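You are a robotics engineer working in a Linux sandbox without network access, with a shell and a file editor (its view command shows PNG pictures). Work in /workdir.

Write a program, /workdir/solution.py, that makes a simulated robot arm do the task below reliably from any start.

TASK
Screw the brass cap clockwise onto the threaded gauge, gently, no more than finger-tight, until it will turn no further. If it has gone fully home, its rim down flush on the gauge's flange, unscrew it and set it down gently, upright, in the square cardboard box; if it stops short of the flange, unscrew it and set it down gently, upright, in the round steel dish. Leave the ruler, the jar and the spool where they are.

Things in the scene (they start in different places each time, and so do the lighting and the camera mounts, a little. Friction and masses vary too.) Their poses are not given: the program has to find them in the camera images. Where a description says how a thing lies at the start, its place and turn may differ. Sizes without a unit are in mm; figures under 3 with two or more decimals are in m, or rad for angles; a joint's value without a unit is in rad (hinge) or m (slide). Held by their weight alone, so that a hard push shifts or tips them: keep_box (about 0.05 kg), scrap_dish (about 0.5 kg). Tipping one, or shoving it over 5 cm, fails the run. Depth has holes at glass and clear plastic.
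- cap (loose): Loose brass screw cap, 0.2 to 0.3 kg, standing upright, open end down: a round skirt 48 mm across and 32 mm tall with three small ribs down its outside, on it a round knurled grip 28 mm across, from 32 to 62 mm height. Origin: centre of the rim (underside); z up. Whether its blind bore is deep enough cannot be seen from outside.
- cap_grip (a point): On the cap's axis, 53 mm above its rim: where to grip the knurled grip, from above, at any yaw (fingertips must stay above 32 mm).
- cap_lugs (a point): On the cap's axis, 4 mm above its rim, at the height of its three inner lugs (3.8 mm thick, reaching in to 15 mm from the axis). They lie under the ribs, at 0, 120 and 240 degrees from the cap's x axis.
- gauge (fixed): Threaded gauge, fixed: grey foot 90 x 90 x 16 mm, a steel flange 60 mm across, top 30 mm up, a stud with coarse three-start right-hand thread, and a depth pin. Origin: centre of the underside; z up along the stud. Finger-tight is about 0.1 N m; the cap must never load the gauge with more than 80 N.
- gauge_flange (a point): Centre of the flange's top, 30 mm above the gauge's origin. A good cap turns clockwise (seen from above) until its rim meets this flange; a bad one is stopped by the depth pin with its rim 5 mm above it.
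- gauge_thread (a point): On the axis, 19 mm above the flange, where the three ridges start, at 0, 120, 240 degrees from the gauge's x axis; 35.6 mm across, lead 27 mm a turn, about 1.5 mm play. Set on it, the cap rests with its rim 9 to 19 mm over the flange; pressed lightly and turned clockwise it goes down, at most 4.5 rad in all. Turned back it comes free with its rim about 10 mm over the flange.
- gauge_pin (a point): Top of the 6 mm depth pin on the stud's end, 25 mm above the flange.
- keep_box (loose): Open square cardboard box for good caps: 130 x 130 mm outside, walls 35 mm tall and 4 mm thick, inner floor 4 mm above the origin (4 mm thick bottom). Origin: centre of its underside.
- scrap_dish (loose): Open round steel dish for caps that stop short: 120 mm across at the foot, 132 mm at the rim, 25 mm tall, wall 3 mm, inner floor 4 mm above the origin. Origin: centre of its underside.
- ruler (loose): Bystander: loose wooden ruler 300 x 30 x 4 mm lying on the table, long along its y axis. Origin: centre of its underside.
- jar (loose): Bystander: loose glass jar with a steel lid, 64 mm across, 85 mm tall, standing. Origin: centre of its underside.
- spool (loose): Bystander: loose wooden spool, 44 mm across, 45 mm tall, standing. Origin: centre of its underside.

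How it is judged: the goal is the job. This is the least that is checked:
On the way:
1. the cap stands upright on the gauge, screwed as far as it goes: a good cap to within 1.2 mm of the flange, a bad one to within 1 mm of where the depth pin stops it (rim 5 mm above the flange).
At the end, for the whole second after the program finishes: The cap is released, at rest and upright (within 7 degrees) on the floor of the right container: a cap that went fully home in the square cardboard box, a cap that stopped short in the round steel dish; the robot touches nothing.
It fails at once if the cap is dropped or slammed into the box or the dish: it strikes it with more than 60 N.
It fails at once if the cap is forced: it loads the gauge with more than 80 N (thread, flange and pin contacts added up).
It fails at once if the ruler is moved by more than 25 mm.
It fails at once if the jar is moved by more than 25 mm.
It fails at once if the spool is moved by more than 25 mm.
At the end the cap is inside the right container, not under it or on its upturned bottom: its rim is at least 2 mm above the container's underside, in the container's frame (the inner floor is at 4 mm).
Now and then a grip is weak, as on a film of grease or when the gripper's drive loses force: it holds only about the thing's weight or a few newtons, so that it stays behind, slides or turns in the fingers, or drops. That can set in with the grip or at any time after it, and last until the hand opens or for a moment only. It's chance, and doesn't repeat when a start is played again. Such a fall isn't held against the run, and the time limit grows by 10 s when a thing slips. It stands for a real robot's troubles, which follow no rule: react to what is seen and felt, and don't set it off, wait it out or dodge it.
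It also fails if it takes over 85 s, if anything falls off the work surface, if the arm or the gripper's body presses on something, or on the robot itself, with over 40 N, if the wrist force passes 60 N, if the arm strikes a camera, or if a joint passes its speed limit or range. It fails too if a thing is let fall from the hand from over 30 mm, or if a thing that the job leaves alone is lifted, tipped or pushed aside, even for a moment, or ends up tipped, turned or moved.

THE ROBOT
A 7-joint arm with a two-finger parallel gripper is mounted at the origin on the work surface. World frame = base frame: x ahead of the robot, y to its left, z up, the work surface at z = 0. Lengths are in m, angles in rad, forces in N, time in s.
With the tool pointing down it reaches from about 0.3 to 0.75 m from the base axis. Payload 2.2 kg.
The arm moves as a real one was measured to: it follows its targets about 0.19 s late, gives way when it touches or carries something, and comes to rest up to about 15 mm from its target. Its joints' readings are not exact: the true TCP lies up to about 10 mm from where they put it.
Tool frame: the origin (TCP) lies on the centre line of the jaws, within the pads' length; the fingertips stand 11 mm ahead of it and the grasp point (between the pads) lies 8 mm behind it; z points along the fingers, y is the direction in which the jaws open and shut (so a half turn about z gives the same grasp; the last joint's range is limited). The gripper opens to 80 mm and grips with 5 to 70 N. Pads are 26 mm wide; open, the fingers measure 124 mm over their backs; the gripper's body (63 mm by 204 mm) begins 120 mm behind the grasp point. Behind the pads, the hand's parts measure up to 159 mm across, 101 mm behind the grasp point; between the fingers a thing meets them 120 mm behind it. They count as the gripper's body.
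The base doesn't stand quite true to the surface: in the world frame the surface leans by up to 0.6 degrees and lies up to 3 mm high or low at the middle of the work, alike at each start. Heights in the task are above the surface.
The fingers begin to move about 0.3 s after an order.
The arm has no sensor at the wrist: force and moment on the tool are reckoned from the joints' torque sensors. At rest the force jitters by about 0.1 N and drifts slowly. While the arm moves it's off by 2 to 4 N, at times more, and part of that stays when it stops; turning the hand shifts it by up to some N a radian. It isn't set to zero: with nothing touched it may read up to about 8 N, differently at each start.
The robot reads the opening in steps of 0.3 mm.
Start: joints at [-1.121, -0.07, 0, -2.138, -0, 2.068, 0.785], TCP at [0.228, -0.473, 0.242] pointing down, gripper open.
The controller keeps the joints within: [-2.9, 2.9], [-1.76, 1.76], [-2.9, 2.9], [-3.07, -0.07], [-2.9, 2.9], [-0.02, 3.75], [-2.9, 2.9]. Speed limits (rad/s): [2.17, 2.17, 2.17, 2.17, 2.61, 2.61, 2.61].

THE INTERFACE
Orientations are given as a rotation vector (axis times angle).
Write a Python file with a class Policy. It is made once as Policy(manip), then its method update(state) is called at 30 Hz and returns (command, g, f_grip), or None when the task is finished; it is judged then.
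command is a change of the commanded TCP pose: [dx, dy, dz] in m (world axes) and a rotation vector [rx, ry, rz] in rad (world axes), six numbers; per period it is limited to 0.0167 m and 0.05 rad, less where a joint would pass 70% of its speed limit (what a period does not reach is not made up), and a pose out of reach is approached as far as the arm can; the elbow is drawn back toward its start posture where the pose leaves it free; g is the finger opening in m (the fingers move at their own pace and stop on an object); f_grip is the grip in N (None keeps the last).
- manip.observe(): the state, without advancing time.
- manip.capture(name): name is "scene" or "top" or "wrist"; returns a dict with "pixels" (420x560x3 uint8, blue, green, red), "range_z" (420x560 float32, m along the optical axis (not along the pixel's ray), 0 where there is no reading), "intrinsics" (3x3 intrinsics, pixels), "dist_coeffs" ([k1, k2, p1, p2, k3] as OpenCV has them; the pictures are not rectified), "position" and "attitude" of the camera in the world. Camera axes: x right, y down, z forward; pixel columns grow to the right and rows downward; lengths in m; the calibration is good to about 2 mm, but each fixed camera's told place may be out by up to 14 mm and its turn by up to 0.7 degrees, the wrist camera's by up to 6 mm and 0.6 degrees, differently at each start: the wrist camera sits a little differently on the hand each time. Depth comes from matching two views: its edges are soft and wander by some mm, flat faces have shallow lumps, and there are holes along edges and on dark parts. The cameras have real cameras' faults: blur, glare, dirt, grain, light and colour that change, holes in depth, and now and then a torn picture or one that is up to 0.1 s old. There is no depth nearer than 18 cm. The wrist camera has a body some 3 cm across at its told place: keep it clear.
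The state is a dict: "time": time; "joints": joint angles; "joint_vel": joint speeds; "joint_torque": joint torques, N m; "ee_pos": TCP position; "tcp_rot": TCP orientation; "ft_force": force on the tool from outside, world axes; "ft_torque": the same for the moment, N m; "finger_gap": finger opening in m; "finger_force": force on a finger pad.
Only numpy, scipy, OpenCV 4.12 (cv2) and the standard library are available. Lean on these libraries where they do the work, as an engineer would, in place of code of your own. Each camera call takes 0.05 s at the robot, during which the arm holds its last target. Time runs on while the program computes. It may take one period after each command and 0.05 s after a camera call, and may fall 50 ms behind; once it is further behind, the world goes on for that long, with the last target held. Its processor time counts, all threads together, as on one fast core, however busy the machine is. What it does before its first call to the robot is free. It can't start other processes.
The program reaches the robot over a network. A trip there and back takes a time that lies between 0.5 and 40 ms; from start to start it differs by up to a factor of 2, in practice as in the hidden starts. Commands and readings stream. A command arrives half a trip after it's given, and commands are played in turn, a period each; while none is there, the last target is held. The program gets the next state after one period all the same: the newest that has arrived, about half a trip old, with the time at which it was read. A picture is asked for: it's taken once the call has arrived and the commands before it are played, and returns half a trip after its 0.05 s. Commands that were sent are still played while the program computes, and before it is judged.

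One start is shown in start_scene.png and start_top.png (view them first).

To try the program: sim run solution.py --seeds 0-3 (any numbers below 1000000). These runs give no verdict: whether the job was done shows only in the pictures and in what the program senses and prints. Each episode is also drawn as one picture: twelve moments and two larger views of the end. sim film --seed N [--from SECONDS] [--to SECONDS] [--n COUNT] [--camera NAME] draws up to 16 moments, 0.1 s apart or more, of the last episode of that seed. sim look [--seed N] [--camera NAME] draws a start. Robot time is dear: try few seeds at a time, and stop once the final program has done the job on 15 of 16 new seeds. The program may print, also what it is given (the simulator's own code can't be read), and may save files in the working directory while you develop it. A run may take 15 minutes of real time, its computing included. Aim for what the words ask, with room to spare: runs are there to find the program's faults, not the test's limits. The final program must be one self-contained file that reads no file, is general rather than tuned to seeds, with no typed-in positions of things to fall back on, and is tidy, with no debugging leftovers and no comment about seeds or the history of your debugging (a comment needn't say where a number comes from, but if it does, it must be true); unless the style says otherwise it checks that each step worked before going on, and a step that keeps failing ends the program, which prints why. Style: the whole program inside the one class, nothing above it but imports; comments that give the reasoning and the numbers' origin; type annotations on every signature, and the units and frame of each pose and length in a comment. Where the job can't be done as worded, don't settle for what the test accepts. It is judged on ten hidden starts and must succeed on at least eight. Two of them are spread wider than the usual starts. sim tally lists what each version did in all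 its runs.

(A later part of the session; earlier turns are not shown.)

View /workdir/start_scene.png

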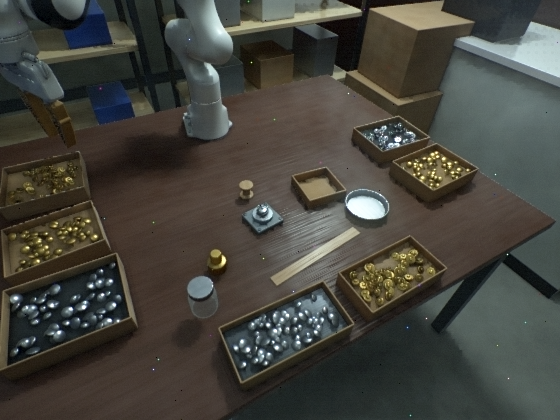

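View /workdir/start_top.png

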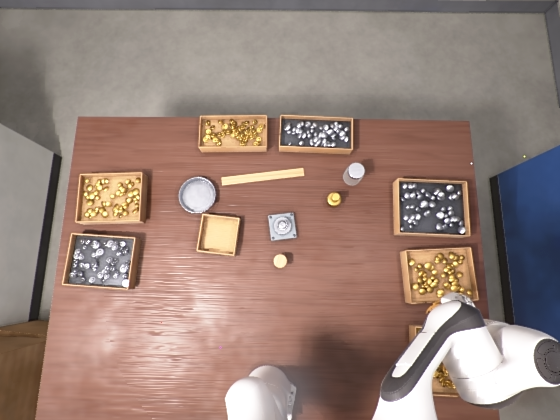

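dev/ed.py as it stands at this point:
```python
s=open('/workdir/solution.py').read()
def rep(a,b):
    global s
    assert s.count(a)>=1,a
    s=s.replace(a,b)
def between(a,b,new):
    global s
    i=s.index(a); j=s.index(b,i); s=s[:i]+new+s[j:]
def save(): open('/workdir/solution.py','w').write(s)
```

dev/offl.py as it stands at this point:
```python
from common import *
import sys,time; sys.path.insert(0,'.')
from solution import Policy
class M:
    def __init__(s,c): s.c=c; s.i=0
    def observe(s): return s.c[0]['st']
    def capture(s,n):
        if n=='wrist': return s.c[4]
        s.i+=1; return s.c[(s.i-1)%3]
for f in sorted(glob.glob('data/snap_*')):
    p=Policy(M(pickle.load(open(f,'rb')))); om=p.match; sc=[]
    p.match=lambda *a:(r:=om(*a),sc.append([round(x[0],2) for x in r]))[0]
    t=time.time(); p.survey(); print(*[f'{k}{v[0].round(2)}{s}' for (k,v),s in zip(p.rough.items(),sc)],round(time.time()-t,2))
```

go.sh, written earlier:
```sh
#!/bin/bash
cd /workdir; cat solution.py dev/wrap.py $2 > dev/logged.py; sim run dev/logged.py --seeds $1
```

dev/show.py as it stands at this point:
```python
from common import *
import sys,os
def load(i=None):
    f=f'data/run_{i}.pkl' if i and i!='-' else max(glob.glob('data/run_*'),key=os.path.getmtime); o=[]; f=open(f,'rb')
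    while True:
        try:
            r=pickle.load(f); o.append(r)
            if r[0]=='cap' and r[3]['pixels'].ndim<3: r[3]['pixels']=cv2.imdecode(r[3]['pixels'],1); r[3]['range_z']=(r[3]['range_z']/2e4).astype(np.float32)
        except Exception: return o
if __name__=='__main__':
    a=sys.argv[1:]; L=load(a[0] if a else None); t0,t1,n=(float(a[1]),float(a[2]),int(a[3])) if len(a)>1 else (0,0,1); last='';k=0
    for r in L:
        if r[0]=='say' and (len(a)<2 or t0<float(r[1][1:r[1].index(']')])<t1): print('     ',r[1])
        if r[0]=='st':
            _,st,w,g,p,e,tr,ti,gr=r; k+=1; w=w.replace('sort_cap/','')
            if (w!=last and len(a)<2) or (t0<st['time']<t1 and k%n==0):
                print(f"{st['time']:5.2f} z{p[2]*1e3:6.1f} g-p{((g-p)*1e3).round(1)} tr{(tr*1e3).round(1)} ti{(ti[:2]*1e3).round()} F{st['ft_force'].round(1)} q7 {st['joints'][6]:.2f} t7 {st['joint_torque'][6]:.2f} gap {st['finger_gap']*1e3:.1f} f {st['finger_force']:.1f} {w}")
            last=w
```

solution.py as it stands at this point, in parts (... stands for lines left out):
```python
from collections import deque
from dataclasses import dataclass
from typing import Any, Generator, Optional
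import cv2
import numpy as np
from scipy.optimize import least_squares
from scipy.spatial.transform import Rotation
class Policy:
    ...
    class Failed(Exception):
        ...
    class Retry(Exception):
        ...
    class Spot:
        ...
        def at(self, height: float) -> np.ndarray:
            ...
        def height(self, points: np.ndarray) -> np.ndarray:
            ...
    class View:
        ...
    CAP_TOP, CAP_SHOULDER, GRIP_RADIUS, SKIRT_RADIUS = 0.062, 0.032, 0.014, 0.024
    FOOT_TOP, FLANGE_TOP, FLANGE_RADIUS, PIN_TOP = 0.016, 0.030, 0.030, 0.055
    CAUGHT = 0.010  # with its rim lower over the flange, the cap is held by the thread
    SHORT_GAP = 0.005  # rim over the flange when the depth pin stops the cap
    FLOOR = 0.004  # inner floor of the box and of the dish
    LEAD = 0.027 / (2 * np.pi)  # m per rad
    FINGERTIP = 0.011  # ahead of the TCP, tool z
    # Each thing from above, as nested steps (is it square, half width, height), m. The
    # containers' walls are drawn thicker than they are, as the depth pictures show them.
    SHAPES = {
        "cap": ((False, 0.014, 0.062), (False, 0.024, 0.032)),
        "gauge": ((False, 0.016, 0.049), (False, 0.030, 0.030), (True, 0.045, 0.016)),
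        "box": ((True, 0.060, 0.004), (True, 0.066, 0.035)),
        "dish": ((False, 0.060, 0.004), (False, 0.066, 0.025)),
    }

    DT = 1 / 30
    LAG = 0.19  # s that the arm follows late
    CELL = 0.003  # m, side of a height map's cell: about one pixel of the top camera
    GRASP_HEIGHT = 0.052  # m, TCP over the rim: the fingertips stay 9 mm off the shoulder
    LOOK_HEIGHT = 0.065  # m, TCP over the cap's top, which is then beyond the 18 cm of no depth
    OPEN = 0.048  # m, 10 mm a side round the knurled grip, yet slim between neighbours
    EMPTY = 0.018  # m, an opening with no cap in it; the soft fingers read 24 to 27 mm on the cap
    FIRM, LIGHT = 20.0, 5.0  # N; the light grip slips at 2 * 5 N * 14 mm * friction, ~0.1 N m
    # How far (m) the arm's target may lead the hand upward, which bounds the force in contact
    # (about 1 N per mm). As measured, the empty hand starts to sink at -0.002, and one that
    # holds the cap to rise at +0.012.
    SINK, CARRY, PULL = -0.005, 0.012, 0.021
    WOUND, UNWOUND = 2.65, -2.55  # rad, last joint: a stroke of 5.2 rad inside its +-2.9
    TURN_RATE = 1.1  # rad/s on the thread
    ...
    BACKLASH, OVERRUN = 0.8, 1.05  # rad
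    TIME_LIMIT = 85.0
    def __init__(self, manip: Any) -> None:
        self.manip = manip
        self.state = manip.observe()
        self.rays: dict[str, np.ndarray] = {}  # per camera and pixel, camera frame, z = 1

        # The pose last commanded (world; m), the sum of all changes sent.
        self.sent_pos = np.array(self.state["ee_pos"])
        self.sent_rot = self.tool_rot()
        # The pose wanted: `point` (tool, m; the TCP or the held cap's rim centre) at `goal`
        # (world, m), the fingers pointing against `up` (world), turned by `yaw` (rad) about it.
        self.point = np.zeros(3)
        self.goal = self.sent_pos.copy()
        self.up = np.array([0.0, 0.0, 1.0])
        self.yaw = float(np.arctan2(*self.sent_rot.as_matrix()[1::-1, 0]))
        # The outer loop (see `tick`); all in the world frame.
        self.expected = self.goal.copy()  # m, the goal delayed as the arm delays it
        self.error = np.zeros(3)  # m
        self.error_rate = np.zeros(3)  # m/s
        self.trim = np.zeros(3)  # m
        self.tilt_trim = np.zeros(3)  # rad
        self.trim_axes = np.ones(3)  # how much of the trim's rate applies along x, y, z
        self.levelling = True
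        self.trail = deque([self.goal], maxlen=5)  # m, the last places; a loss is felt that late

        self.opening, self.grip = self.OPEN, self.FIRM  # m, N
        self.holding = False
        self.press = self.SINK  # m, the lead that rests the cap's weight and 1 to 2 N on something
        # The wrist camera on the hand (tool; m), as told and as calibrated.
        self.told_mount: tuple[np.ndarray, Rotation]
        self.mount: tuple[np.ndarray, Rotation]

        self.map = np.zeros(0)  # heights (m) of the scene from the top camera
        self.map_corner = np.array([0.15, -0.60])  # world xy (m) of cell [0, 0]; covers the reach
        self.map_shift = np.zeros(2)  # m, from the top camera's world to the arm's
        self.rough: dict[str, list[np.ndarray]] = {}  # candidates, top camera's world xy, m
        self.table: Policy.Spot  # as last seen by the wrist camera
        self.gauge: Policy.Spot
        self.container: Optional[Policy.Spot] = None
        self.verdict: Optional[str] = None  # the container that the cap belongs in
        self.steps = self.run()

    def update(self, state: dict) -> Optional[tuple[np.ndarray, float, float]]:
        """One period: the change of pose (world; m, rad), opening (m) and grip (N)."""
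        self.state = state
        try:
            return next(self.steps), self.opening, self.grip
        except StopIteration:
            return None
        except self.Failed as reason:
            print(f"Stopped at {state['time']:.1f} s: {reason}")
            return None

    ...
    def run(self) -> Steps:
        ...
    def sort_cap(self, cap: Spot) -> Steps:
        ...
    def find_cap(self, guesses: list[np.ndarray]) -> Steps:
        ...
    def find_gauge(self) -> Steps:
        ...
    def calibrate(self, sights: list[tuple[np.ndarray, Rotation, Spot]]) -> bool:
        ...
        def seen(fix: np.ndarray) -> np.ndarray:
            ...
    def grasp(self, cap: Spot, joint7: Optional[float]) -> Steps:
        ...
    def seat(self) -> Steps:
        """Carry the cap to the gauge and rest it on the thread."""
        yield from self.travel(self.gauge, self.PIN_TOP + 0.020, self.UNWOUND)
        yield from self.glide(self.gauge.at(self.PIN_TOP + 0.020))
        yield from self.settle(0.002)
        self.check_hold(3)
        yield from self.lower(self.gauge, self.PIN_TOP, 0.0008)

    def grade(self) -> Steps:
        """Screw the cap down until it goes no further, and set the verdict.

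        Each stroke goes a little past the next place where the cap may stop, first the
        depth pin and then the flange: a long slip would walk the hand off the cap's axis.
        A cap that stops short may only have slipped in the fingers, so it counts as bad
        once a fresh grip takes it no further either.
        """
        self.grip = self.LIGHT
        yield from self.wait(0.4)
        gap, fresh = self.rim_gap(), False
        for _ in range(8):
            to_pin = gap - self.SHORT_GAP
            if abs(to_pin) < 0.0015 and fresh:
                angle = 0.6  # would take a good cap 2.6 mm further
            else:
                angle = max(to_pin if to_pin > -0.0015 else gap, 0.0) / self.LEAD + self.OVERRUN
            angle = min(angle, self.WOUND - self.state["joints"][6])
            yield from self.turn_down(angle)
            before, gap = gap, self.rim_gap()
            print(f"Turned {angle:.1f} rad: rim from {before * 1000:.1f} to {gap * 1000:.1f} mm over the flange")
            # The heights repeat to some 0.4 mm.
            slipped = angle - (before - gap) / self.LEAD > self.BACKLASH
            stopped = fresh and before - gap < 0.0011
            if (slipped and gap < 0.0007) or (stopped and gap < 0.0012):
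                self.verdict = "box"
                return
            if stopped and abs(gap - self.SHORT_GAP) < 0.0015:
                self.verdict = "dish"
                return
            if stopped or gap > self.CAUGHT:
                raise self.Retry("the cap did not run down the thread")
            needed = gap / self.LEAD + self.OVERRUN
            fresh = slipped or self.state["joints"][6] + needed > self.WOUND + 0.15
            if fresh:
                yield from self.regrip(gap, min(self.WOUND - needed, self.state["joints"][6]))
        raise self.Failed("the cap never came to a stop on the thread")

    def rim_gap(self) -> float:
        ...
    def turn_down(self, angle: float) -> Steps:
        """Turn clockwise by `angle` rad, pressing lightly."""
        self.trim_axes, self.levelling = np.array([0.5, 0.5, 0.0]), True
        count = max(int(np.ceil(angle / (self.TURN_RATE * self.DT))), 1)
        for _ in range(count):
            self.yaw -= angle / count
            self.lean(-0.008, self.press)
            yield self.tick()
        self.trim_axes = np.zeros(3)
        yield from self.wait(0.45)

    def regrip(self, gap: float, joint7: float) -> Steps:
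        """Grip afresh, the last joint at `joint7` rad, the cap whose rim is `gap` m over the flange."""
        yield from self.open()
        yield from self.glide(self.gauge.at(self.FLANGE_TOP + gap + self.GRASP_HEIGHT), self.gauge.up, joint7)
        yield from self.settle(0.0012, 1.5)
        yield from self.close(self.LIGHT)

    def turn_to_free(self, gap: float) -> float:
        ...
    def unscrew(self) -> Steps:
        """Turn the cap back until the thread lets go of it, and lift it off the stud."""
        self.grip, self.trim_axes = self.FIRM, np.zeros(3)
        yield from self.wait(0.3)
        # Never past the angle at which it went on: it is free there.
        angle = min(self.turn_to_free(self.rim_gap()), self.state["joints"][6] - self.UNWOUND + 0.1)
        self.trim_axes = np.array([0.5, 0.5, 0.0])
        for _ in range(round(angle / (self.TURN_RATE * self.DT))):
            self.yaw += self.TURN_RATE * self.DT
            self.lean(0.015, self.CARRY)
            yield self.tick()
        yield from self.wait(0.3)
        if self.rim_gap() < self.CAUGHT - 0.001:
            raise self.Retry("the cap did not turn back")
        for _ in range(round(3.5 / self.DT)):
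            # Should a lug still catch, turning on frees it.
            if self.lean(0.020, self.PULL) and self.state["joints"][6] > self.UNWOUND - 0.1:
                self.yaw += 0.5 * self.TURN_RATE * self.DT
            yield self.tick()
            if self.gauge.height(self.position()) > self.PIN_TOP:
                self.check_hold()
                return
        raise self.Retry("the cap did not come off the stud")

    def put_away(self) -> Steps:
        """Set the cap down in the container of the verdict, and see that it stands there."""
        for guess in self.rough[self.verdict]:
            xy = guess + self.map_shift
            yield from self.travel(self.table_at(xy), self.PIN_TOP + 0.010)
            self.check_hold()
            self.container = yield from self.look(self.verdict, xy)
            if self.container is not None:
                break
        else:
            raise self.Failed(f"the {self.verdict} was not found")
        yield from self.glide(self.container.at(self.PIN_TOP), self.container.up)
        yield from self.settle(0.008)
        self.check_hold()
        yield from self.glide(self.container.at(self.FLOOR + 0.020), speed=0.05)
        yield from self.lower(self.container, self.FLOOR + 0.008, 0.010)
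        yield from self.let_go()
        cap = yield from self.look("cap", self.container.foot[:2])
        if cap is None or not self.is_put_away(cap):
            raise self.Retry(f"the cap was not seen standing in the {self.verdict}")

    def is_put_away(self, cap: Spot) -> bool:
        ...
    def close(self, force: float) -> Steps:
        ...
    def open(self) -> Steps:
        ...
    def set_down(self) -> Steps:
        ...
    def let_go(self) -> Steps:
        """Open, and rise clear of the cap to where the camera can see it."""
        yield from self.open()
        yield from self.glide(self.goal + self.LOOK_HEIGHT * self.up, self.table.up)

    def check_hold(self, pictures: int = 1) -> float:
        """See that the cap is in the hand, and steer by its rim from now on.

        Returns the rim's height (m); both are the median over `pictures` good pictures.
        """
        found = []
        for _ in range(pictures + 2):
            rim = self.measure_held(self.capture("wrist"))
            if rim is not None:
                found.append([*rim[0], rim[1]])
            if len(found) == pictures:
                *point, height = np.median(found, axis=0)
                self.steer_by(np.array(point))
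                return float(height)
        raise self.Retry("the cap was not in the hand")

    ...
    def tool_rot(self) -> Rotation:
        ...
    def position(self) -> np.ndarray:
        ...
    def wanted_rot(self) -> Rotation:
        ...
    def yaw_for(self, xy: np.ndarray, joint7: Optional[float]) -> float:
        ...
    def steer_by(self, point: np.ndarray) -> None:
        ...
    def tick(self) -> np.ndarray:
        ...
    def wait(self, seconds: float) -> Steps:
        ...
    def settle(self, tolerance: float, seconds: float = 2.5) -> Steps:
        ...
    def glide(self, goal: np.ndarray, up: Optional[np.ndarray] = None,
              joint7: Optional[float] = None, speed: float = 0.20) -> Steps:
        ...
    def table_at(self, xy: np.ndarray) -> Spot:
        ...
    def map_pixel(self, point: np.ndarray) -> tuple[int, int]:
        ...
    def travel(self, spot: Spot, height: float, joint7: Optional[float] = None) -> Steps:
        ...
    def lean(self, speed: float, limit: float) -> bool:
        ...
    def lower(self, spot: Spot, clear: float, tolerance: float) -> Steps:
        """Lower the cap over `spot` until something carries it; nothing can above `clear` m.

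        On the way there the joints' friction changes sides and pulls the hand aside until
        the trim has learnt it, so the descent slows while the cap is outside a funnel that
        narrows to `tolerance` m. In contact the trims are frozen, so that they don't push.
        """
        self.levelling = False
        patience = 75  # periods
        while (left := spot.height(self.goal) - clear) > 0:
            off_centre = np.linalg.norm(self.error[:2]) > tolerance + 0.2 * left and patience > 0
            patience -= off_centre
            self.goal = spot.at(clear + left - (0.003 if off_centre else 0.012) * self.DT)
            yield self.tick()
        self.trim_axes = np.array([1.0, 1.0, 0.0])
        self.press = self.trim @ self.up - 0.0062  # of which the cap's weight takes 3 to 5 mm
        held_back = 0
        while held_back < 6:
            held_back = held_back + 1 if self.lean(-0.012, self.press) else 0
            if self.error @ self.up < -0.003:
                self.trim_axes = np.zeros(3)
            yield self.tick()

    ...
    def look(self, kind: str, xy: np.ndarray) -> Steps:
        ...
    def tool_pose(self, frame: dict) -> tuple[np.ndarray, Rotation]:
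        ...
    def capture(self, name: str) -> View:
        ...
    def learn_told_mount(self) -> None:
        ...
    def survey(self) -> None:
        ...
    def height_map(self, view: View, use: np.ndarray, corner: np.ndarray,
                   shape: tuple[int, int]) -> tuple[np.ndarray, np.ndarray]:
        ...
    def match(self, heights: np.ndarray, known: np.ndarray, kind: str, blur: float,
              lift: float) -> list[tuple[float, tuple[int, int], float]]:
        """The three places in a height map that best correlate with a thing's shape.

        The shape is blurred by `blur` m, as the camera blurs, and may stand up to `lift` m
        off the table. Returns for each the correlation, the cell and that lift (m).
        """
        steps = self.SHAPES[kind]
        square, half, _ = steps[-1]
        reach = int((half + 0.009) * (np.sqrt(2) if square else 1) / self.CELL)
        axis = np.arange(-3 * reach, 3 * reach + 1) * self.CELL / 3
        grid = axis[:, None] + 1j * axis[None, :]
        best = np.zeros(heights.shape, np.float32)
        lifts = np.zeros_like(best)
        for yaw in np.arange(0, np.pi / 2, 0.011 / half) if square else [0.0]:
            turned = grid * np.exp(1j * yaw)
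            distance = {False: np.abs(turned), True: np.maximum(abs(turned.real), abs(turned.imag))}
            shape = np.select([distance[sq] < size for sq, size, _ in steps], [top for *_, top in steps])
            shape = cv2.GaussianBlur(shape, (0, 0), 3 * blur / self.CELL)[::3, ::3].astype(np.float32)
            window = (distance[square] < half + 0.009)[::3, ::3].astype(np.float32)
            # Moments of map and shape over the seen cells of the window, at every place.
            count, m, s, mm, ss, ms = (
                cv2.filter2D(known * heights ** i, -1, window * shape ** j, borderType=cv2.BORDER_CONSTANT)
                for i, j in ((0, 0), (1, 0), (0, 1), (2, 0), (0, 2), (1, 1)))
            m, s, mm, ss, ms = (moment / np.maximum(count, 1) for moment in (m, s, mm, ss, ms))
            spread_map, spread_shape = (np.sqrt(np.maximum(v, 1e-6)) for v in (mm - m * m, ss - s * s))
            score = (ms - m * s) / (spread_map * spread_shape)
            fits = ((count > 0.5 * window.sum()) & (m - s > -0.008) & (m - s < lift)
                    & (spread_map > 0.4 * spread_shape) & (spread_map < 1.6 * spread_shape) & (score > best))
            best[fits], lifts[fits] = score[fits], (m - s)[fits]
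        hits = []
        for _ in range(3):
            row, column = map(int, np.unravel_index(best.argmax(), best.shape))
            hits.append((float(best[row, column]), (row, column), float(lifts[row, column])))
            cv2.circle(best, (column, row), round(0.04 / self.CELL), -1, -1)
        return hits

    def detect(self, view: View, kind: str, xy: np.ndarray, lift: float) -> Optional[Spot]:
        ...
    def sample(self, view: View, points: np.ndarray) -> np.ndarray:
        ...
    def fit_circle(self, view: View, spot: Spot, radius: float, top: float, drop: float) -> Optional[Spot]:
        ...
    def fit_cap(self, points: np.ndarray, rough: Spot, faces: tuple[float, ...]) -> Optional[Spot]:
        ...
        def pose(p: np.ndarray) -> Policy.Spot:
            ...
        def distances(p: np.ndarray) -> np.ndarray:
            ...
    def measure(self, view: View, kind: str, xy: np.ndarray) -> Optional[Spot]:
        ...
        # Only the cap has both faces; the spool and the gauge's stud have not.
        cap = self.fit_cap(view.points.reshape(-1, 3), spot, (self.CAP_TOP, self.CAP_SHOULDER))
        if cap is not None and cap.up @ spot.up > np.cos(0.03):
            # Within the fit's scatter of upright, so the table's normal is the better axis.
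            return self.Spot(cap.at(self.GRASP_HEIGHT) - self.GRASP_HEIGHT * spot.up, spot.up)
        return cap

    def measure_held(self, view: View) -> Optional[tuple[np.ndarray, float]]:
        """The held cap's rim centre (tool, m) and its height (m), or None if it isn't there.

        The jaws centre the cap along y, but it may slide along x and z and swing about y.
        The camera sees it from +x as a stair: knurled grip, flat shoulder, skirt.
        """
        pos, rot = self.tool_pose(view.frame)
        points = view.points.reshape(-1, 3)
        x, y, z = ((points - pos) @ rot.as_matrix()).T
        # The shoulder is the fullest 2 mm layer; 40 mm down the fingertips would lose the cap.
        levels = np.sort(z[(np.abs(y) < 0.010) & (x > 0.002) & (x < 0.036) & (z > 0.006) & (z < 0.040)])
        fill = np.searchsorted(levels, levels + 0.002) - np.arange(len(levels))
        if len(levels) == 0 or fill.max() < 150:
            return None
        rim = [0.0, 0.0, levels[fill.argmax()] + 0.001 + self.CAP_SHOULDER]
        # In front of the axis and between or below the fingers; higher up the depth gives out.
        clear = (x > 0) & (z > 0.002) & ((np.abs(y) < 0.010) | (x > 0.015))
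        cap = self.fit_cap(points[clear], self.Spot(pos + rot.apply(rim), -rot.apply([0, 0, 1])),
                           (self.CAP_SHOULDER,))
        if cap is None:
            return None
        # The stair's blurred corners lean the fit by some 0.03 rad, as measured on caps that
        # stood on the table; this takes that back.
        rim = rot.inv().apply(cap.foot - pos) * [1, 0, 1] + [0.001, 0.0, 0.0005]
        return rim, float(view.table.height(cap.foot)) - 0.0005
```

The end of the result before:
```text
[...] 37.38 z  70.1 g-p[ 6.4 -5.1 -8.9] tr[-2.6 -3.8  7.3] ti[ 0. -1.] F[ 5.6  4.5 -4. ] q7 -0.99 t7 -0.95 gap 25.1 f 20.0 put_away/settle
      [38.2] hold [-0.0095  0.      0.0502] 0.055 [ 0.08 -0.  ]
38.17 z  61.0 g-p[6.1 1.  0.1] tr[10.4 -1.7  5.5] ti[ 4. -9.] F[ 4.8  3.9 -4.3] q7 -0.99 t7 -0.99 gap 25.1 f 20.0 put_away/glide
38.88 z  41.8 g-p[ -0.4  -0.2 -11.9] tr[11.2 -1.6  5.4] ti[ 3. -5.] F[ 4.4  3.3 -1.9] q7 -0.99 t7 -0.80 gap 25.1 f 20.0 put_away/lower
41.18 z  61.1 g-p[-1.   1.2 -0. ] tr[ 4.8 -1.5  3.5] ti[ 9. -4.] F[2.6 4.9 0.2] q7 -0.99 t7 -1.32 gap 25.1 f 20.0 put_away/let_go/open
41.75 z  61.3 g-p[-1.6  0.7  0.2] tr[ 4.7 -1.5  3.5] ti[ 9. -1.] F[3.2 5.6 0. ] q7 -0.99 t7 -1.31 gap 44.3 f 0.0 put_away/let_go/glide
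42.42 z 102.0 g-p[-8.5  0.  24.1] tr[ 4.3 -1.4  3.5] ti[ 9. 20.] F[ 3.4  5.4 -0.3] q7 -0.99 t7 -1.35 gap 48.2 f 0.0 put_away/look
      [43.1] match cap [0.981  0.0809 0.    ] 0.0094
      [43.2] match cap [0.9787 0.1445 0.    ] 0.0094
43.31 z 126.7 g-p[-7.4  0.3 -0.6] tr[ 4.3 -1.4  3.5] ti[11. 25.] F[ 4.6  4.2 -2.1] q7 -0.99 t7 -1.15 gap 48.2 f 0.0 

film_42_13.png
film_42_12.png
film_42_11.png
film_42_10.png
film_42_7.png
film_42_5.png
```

```bash
cd /workdir; cat > dev/cont.py <<'E'
from show import *
import time
sys.path.insert(0,'.')
from solution import Policy
ims=[]
for fn in sorted(glob.glob('data/run_*'),key=os.path.getmtime):
  L=load(fn[9:-4]); st=[r for r in L if r[0]=='st'][0][1]
  class M:
    def observe(s): return st
    def capture(s,n): return s.f
  m=M(); p=Policy(m); p.told_mount=(np.array([.0705,.0053,-.1745]),R.from_euler('xyz',[-0.2437,-0.0008,1.5708])); om=p.match
  def mt(h,k,kind,*a):
      r=om(h,k,kind,*a); print(kind,[round(x[0],2) for x in r],r[0][1],end=' | ')
      if kind==K: im=heat(h,-.005,.04); im[k==0]=0; ims.append(cv2.resize(im,None,fx=3,fy=3,interpolation=0)[:270,:270])
      return r
  p.match=mt
  for i,r in enumerate(L[:-2]):
    if r[0]=='st': p.state=r[1]; pos=r[4]
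    if r[0]=='cap' and r[2]=='wrist' and L[i+1][0]=='say' and ('match box' in L[i+1][1] or 'match dish' in L[i+1][1]):
      K=L[i+1][1].split()[2]; p.holding=True; p.point=np.array([0,0,.052])
      m.f=r[3]; ps,rot=p.tool_pose(r[3]); p.mount=(rot.inv().apply(r[4]-ps),rot.inv()*R.from_matrix(r[5])); v=p.capture('wrist')
      t=time.time(); p.measure(v,K,pos[:2]); t=time.time()-t; p.measure(v,'box' if K=='dish' else 'dish',pos[:2]); print(round(t,3)); break
cv2.imwrite('m.png',grid(ims,6))
E
python3 dev/cont.py; sed -i 's|np.arange(0, np.pi / 2, 0.011 / half)|np.arange(0, np.pi / 2, 2 * blur / half)|' solution.py;  python3 dev/cont.py
```

View /workdir/m.png

```text
box [0.72, 0.54, 0.48] (47, 48) | dish [0.38, 0.31, 0.28] (59, 90) | 0.078
dish [0.85, 0.33, 0.3] (48, 47) | box [0.45, 0.43, 0.37] (70, 10) | 0.018
dish [0.85, 0.38, 0.3] (47, 44) | box [0.42, 0.42, 0.42] (48, 44) | 0.019
box [0.73, 0.52, 0.46] (48, 48) | dish [0.31, 0.29, 0.28] (46, 7) | 0.075
box [0.68, 0.49, 0.44] (46, 48) | dish [0.34, 0.28, 0.26] (60, 87) | 0.074
box [0.61, 0.53, 0.48] (48, 43) | dish [0.33, 0.31, 0.31] (52, 84) | 0.075
box [0.76, 0.56, 0.48] (47, 48) | dish [0.38, 0.31, 0.28] (59, 90) | 0.122
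dish [0.85, 0.33, 0.3] (48, 47) | box [0.45, 0.43, 0.38] (71, 11) | 0.019
dish [0.85, 0.38, 0.3] (47, 44) | box [0.42, 0.42, 0.42] (48, 44) | 0.019
box [0.72, 0.51, 0.45] (48, 48) | dish [0.31, 0.29, 0.28] (46, 7) | 0.125
box [0.74, 0.53, 0.49] (46, 47) | dish [0.34, 0.28, 0.26] (60, 87) | 0.125
box [0.74, 0.56, 0.5] (48, 43) | dish [0.33, 0.31, 0.31] (52, 84) | 0.125
```

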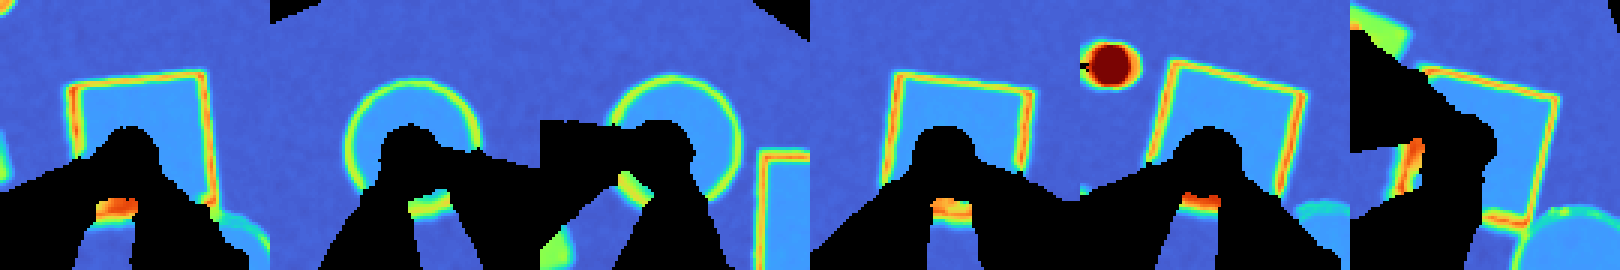

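```bash
cd /workdir; cat > dev/e7.py <<'E'
from ed import *
rep("count > 0.5 * window.sum()","count > 0.35 * window.sum()")
rep('"box": ((True, 0.060, 0.004), (True, 0.066, 0.035))','"box": ((True, 0.0585, 0.004), (True, 0.0665, 0.035))')
rep("OPEN = 0.048  # m, 10 mm a side","OPEN = 0.050  # m, 11 mm a side")
rep('''        self.trim_axes, self.levelling = np.array([0.5, 0.5, 0.0]), True
        count =''','''        # It is the grip that has to stay on the gauge's axis, or the cap would lean.
        self.steer_by(self.point * [0, 0, 1])
        self.goal = self.gauge.at(self.gauge.height(self.goal))
        self.trim_axes, self.levelling = np.array([1.0, 1.0, 0.0]), True
        count =''')
rep('''            if self.error @ self.up < -0.003:
                self.trim_axes = np.zeros(3)
''','')
rep("In contact the trims are frozen, so that they don't push.","Then the height's trim is frozen, so that it doesn't push.")
rep("angle = 0.6  # would take a good cap 2.6 mm further","angle = 0.55  # would take a good cap 2.4 mm further")
rep('''        self.trim_axes = np.array([0.5, 0.5, 0.0])
        for _ in range(round(angle''','''        self.goal = self.gauge.at(self.gauge.height(self.goal))
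        self.trim_axes = np.array([0.5, 0.5, 0.0])
        for _ in range(round(angle''')
rep('''        yield from self.glide(self.container.at(self.PIN_TOP), self.container.up)
''','''        # A cap tightened on the pin comes off askew; the hand leans to bring it upright.
        up = self.container.up - self.swing * self.tool_rot().apply([1, 0, 0])
        yield from self.glide(self.container.at(self.PIN_TOP), up / np.linalg.norm(up))
''')
rep('''        yield from self.open()
        yield from self.glide(self.goal + self.LOOK_HEIGHT * self.up, self.table.up)''','''        yield from self.open()
        self.trim = np.zeros(3)  # learnt going down, it would swing the rising fingers aside
        yield from self.glide(self.goal + 0.025 * self.up, speed=0.04)
        yield from self.glide(self.goal + (self.LOOK_HEIGHT - 0.020) * self.table.up, self.table.up)''')
rep('''                found.append([*rim[0], rim[1]])''','''                found.append([*rim[0], *rim[1:]])''')
rep("*point, height = np.median","*point, height, self.swing = np.median")
rep("both are the median over","all is the median over")
rep("        self.press = self.SINK","        self.swing = 0.0  # rad that the held cap's top leans toward the tool's +x\n        self.press = self.SINK")
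rep("-> Optional[tuple[np.ndarray, float]]:\n        \"\"\"The held cap's rim centre (tool, m) and its height (m), or None if it isn't there.","-> Optional[tuple[np.ndarray, float, float]]:\n        \"\"\"The held cap's rim centre (tool, m), rim's height (m) and swing (rad); None if it isn't there.")
rep("float(view.table.height(cap.foot)) - 0.0005","float(view.table.height(cap.foot)) - 0.0005, float(rot.inv().apply(cap.up)[0]) - 0.03")
rep('''        yield from self.glide(self.gauge.at(self.PIN_TOP + 0.020))
        yield from self.settle(0.002)''','''        yield from self.glide(self.gauge.at(self.PIN_TOP + 0.020))
        yield from self.settle(0.002)''')
save()
E
python3 dev/e7.py; python3 dev/cont.py; python3 dev/offl.py 2>&1 | tail -3; sed -i 's/p.survey()/p.learn_told_mount(); p.survey()/' dev/offl.py; dev/go.sh 14-21 | grep -v drawn | cut -c1-170
```

```text
box [0.75, 0.57, 0.51] (48, 49) | dish [0.38, 0.31, 0.28] (59, 90) | 0.135
dish [0.85, 0.33, 0.3] (48, 47) | box [0.47, 0.46, 0.42] (73, 12) | 0.02
dish [0.85, 0.38, 0.36] (47, 44) | box [0.54, 0.44, 0.42] (71, 54) | 0.02
box [0.72, 0.65, 0.52] (49, 49) | dish [0.31, 0.29, 0.28] (46, 7) | 0.133
box [0.73, 0.58, 0.51] (47, 48) | dish [0.34, 0.28, 0.26] (60, 87) | 0.134
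box [0.74, 0.58, 0.51] (49, 44) | dish [0.55, 0.33, 0.31] (90, 76) | 0.132
cap[ 0.5  -0.12][0.97, 0.97, 0.75] gauge[ 0.59 -0.05][0.99, 0.66, 0.63] box[0.5 0.1][0.8, 0.39, 0.39] dish[0.62 0.21][0.69, 0.59, 0.38] 0.58
cap[ 0.65 -0.16][0.97, 0.96, 0.65] gauge[0.57 0.04][0.99, 0.87, 0.69] box[0.41 0.3 ][0.76, 0.35, 0.33] dish[0.59 0.34][0.69, 0.41, 0.38] 0.57
cap[ 0.47 -0.3 ][0.98, 0.95, 0.7] gauge[ 0.54 -0.02][0.99, 0.66, 0.65] box[0.43 0.22][0.81, 0.37, 0.37] dish[0.58 0.17][0.69, 0.44, 0.42] 0.57
seed 14: ran (46.23 s, 0.69 s of it while the program computed)
  peaks (forces smoothed over 0.04 s; joint_speed as a share of its limit): {'wrist_N': 4.53, 'joint_speed': 0.54}
  printed:
    id 595961374
    Turned 3.9 rad: rim from 17.4 to 5.6 mm over the flange
    Turned 0.6 rad: rim from 5.6 to 5.1 mm over the flange
    Done: the cap stands in the dish
seed 15: ran (47.33 s, 0.72 s of it while the program computed)
  peaks (forces smoothed over 0.04 s; joint_speed as a share of its limit): {'wrist_N': 4.41, 'joint_speed': 0.54}
  printed:
    id 509875773
    Turned 2.2 rad: rim from 9.9 to 4.5 mm over the flange
    Turned 0.6 rad: rim from 4.5 to 4.4 mm over the flange
    Done: the cap stands in the dish
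seed 16: ran (51.8 s, 0.71 s of it while the program computed)
  peaks (forces smoothed over 0.04 s; joint_speed as a share of its limit): {'wrist_N': 4.46, 'joint_speed': 0.53}
  printed:
    id 564815422
    Turned 2.4 rad: rim from 10.7 to 4.3 mm over the flange
    Turned 0.6 rad: rim from 4.3 to 4.6 mm over the flange
    Done: the cap stands in the dish
seed 17: ran (41.42 s, 0.88 s of it while the program computed)
  peaks (forces smoothed over 0.04 s; joint_speed as a share of its limit): {'wrist_N': 4.05, 'joint_speed': 0.53}
  printed:
    id 633997471
    Turned 2.7 rad: rim from 12.3 to 0.8 mm over the flange
    Turned 1.2 rad: rim from 0.8 to 0.5 mm over the flange
    Done: the cap stands in the box
seed 18: ran (49.85 s, 0.64 s of it while the program computed)
  peaks (forces smoothed over 0.04 s; joint_speed as a share of its limit): {'wrist_N': 5.02, 'joint_speed': 0.53}
  printed:
    id 6534796352
    Turned 3.5 rad: rim from 15.6 to 5.3 mm over the flange
    Turned 0.6 rad: rim from 5.3 to 5.2 mm over the flange
    Done: the cap stands in the dish
seed 19: ran (52.04 s, 0.66 s of it while the program computed)
  peaks (forces smoothed over 0.04 s; joint_speed as a share of its limit): {'wrist_N': 4.22, 'joint_speed': 0.53}
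  printed:
    id 9992878996
    Turned 3.4 rad: rim from 14.9 to 4.8 mm over the flange
    Turned 0.6 rad: rim from 4.8 to 4.8 mm over the flange
    Done: the cap stands in the dish
seed 20: ran (44.56 s, 0.92 s of it while the program computed)
  peaks (forces smoothed over 0.04 s; joint_speed as a share of its limit): {'wrist_N': 4.41, 'joint_speed': 0.53}
  printed:
    id 442388017
    Turned 2.8 rad: rim from 12.6 to 1.1 mm over the flange
    Turned 1.3 rad: rim from 1.1 to 0.1 mm over the flange
    Done: the cap stands in the box
seed 21: ran (45.24 s, 0.89 s of it while the program computed)
  peaks (forces smoothed over 0.04 s; joint_speed as a share of its limit): {'wrist_N': 6.27, 'joint_speed': 0.53}
  printed:
    id 3558722449
    Turned 3.7 rad: rim from 16.5 to 1.1 mm over the flange
    Turned 1.3 rad: rim from 1.1 to -0.1 mm over the flange
    Done: the cap stands in the box
8 run
```

```bash
cd /workdir; cat > dev/summ.py <<'E'
from show import *
for fn in sorted(glob.glob('data/run_*'),key=os.path.getmtime)[-int(sys.argv[1]):]:
    L=load(fn[9:-4]); S=[r for r in L if r[0]=='st']; print(fn[9:-4],'T',round(S[-1][1]['time'],1),end=' ')
    lo=[r for r in S if 'seat/lower' in r[2]]
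    G=[r[1] for r in L if r[0]=='say' and 'circle' in r[1]]
    if lo:
        z0=lo[0][3][2]-.075; e=[r[5] for r in lo if r[4][2]-z0>.0515][-1]; print('err@stud',(e[:2]*1e3).round(1),'end',(lo[-1][5][:2]*1e3).round(1),'q7',round(lo[-1][1]['joints'][6],2),'r',round(np.hypot(*lo[0][3][:2]),2),end=' ')
    print('q7 range',round(min(r[1]['joints'][6] for r in S),2),round(max(r[1]['joints'][6] for r in S),2),[r[1].split('[')[2][:6] for r in L if r[0]=='say' and ('match box' in r[1] or 'match dish' in r[1])])
    last='';o=[]
    for r in L:
        if r[0]=='say' and 'hold' in r[1]:
            a=r[1].replace('[',' ').replace(']',' ').split(); o.append(f"{a[0]}:x{float(a[2])*1e3:.0f},z{float(a[4])*1e3:.0f},t{float(a[6])-.03:.2f}")
    print('    ',' '.join(o))
E
python3 dev/summ.py 8; cat > dev/ends.py <<'E'
import cv2,glob,os,sys,numpy as np
F=sorted(glob.glob('pics/film_*'),key=os.path.getmtime)[-int(sys.argv[1]):]; ims=[]
for f in F:
    a=cv2.resize(cv2.imread(f)[675:],None,fx=.5,fy=.5,interpolation=cv2.INTER_AREA); cv2.putText(a,f[5:-4],(60,20),0,.6,(0,255,0),2); ims.append(a)
while len(ims)%3: ims.append(ims[0]*0)
cv2.imwrite('m.png',np.vstack([np.hstack(ims[i:i+3]) for i in range(0,len(ims),3)]))
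E
python3 dev/ends.py 8
```

View /workdir/m.png

```text
633997471 T 40.1 err@stud [-0.4  0. ] end [-2.   0.2] q7 -2.53 r 0.51 q7 range -2.53 1.43 ['0.8358', '0.7815', '0.7488', '0.7544']
     13.5:x0,z51,t0.01 16.7:x0,z52,t0.00 21.1:x2,z51,t-0.05 24.3:x2,z51,t-0.02 26.1:x-2,z50,t0.02 26.6:x-2,z50,t0.03 30.5:x-2,z50,t0.02 31.5:x-2,z50,t0.03 33.1:x-2,z50,t0.03 34.4:x-2,z50,t0.01
595961374 T 44.9 err@stud [-0.6 -0. ] end [-1.6 -0.3] q7 -2.53 r 0.58 q7 range -2.53 1.32 ['0.7884', '0.7035', '0.8264', '0.8262']
     15.3:x1,z50,t0.02 18.6:x1,z50,t0.01 22.2:x1,z50,t0.01 26.5:x-5,z46,t0.08 30.0:x-1,z52,t0.06 31.1:x1,z52,t0.05 31.6:x1,z52,t0.04 34.5:x2,z52,t0.04 35.7:x1,z52,t0.05 37.6:x1,z52,t0.05 39.1:x1,z52,t0.04
564815422 T 50.5 err@stud [1.  0.3] end [-0.7 -0.1] q7 -2.5 r 0.65 q7 range -2.58 0.88 ['0.8292', '0.6868', '0.873 ', '0.8728']
     19.6:x0,z53,t-0.02 24.8:x-0,z53,t0.00 29.8:x1,z53,t-0.03 32.7:x1,z53,t0.01 35.8:x-2,z51,t0.04 36.8:x1,z51,t0.06 37.4:x2,z51,t0.05 40.5:x2,z51,t0.08 41.6:x2,z51,t0.05 43.0:x2,z51,t0.05 44.6:x2,z51,t0.06
509875773 T 46.0 err@stud [0.7 0.1] end [-1.2  0.1] q7 -2.53 r 0.55 q7 range -2.64 0.81 ['0.8168', '0.6779', '0.9159', '0.919 ']
     15.5:x2,z52,t-0.01 20.2:x2,z52,t-0.03 25.1:x4,z52,t-0.05 27.8:x2,z47,t-0.13 31.1:x-0,z52,t-0.09 32.2:x3,z52,t-0.12 32.7:x2,z52,t-0.10 35.8:x0,z52,t-0.07 37.0:x2,z52,t-0.11 38.6:x3,z53,t-0.11 40.3:x3,z52,t-0.12
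6534796352 T 48.5 err@stud [0.  0.2] end [-1.5  0. ] q7 -2.53 r 0.65 q7 range -2.53 0.88 ['0.8037', '0.7609', '0.8321', '0.8537']
     18.3:x1,z52,t0.00 21.6:x1,z52,t0.00 26.3:x2,z52,t-0.02 30.2:x-4,z52,t0.05 33.7:x-2,z52,t0.06 34.7:x1,z52,t0.04 35.3:x1,z52,t0.05 38.2:x2,z52,t0.03 39.3:x1,z52,t0.05 41.4:x2,z52,t0.03 42.7:x2,z52,t0.02
442388017 T 43.2 err@stud [-1.3 -0.1] end [-2.6 -0.1] q7 -2.53 r 0.52 q7 range -2.53 1.54 ['0.806 ', '0.6526', '0.7611', '0.7381']
     15.1:x2,z52,t-0.01 19.5:x1,z52,t0.00 23.8:x4,z52,t-0.07 27.1:x4,z52,t-0.05 28.9:x-2,z52,t0.01 29.4:x-2,z52,t0.00 33.4:x-1,z52,t-0.02 34.4:x-2,z52,t0.00 35.9:x-1,z52,t-0.01 37.5:x-2,z52,t0.00
9992878996 T 50.7 err@stud [1.1 0.1] end [-0.9 -0.2] q7 -2.5 r 0.68 q7 range -2.54 0.99 ['0.7997', '0.6891', '0.8257', '0.8316']
     19.9:x1,z53,t-0.02 25.4:x0,z53,t-0.01 30.0:x2,z53,t-0.05 33.8:x2,z52,t-0.03 36.8:x0,z52,t-0.06 37.9:x1,z51,t-0.02 38.4:x1,z51,t-0.03 41.4:x1,z51,t-0.01 42.5:x1,z52,t-0.03 43.8:x1,z52,t-0.03 45.1:x1,z52,t-0.02
3558722449 T 43.9 err@stud [-0.1 -0.1] end [-1.  -0.3] q7 -2.54 r 0.53 q7 range -2.56 2.44 ['0.85  ', '0.7568', '0.7323', '0.7271']
     14.7:x2,z53,t-0.01 19.6:x2,z53,t-0.02 23.2:x4,z53,t-0.05 27.3:x-1,z53,t0.05 29.2:x-4,z52,t0.01 29.7:x-5,z52,t0.00 33.6:x-5,z53,t-0.02 34.6:x-5,z53,t0.01 36.2:x-6,z52,t0.02 38.2:x-6,z52,t0.02
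```

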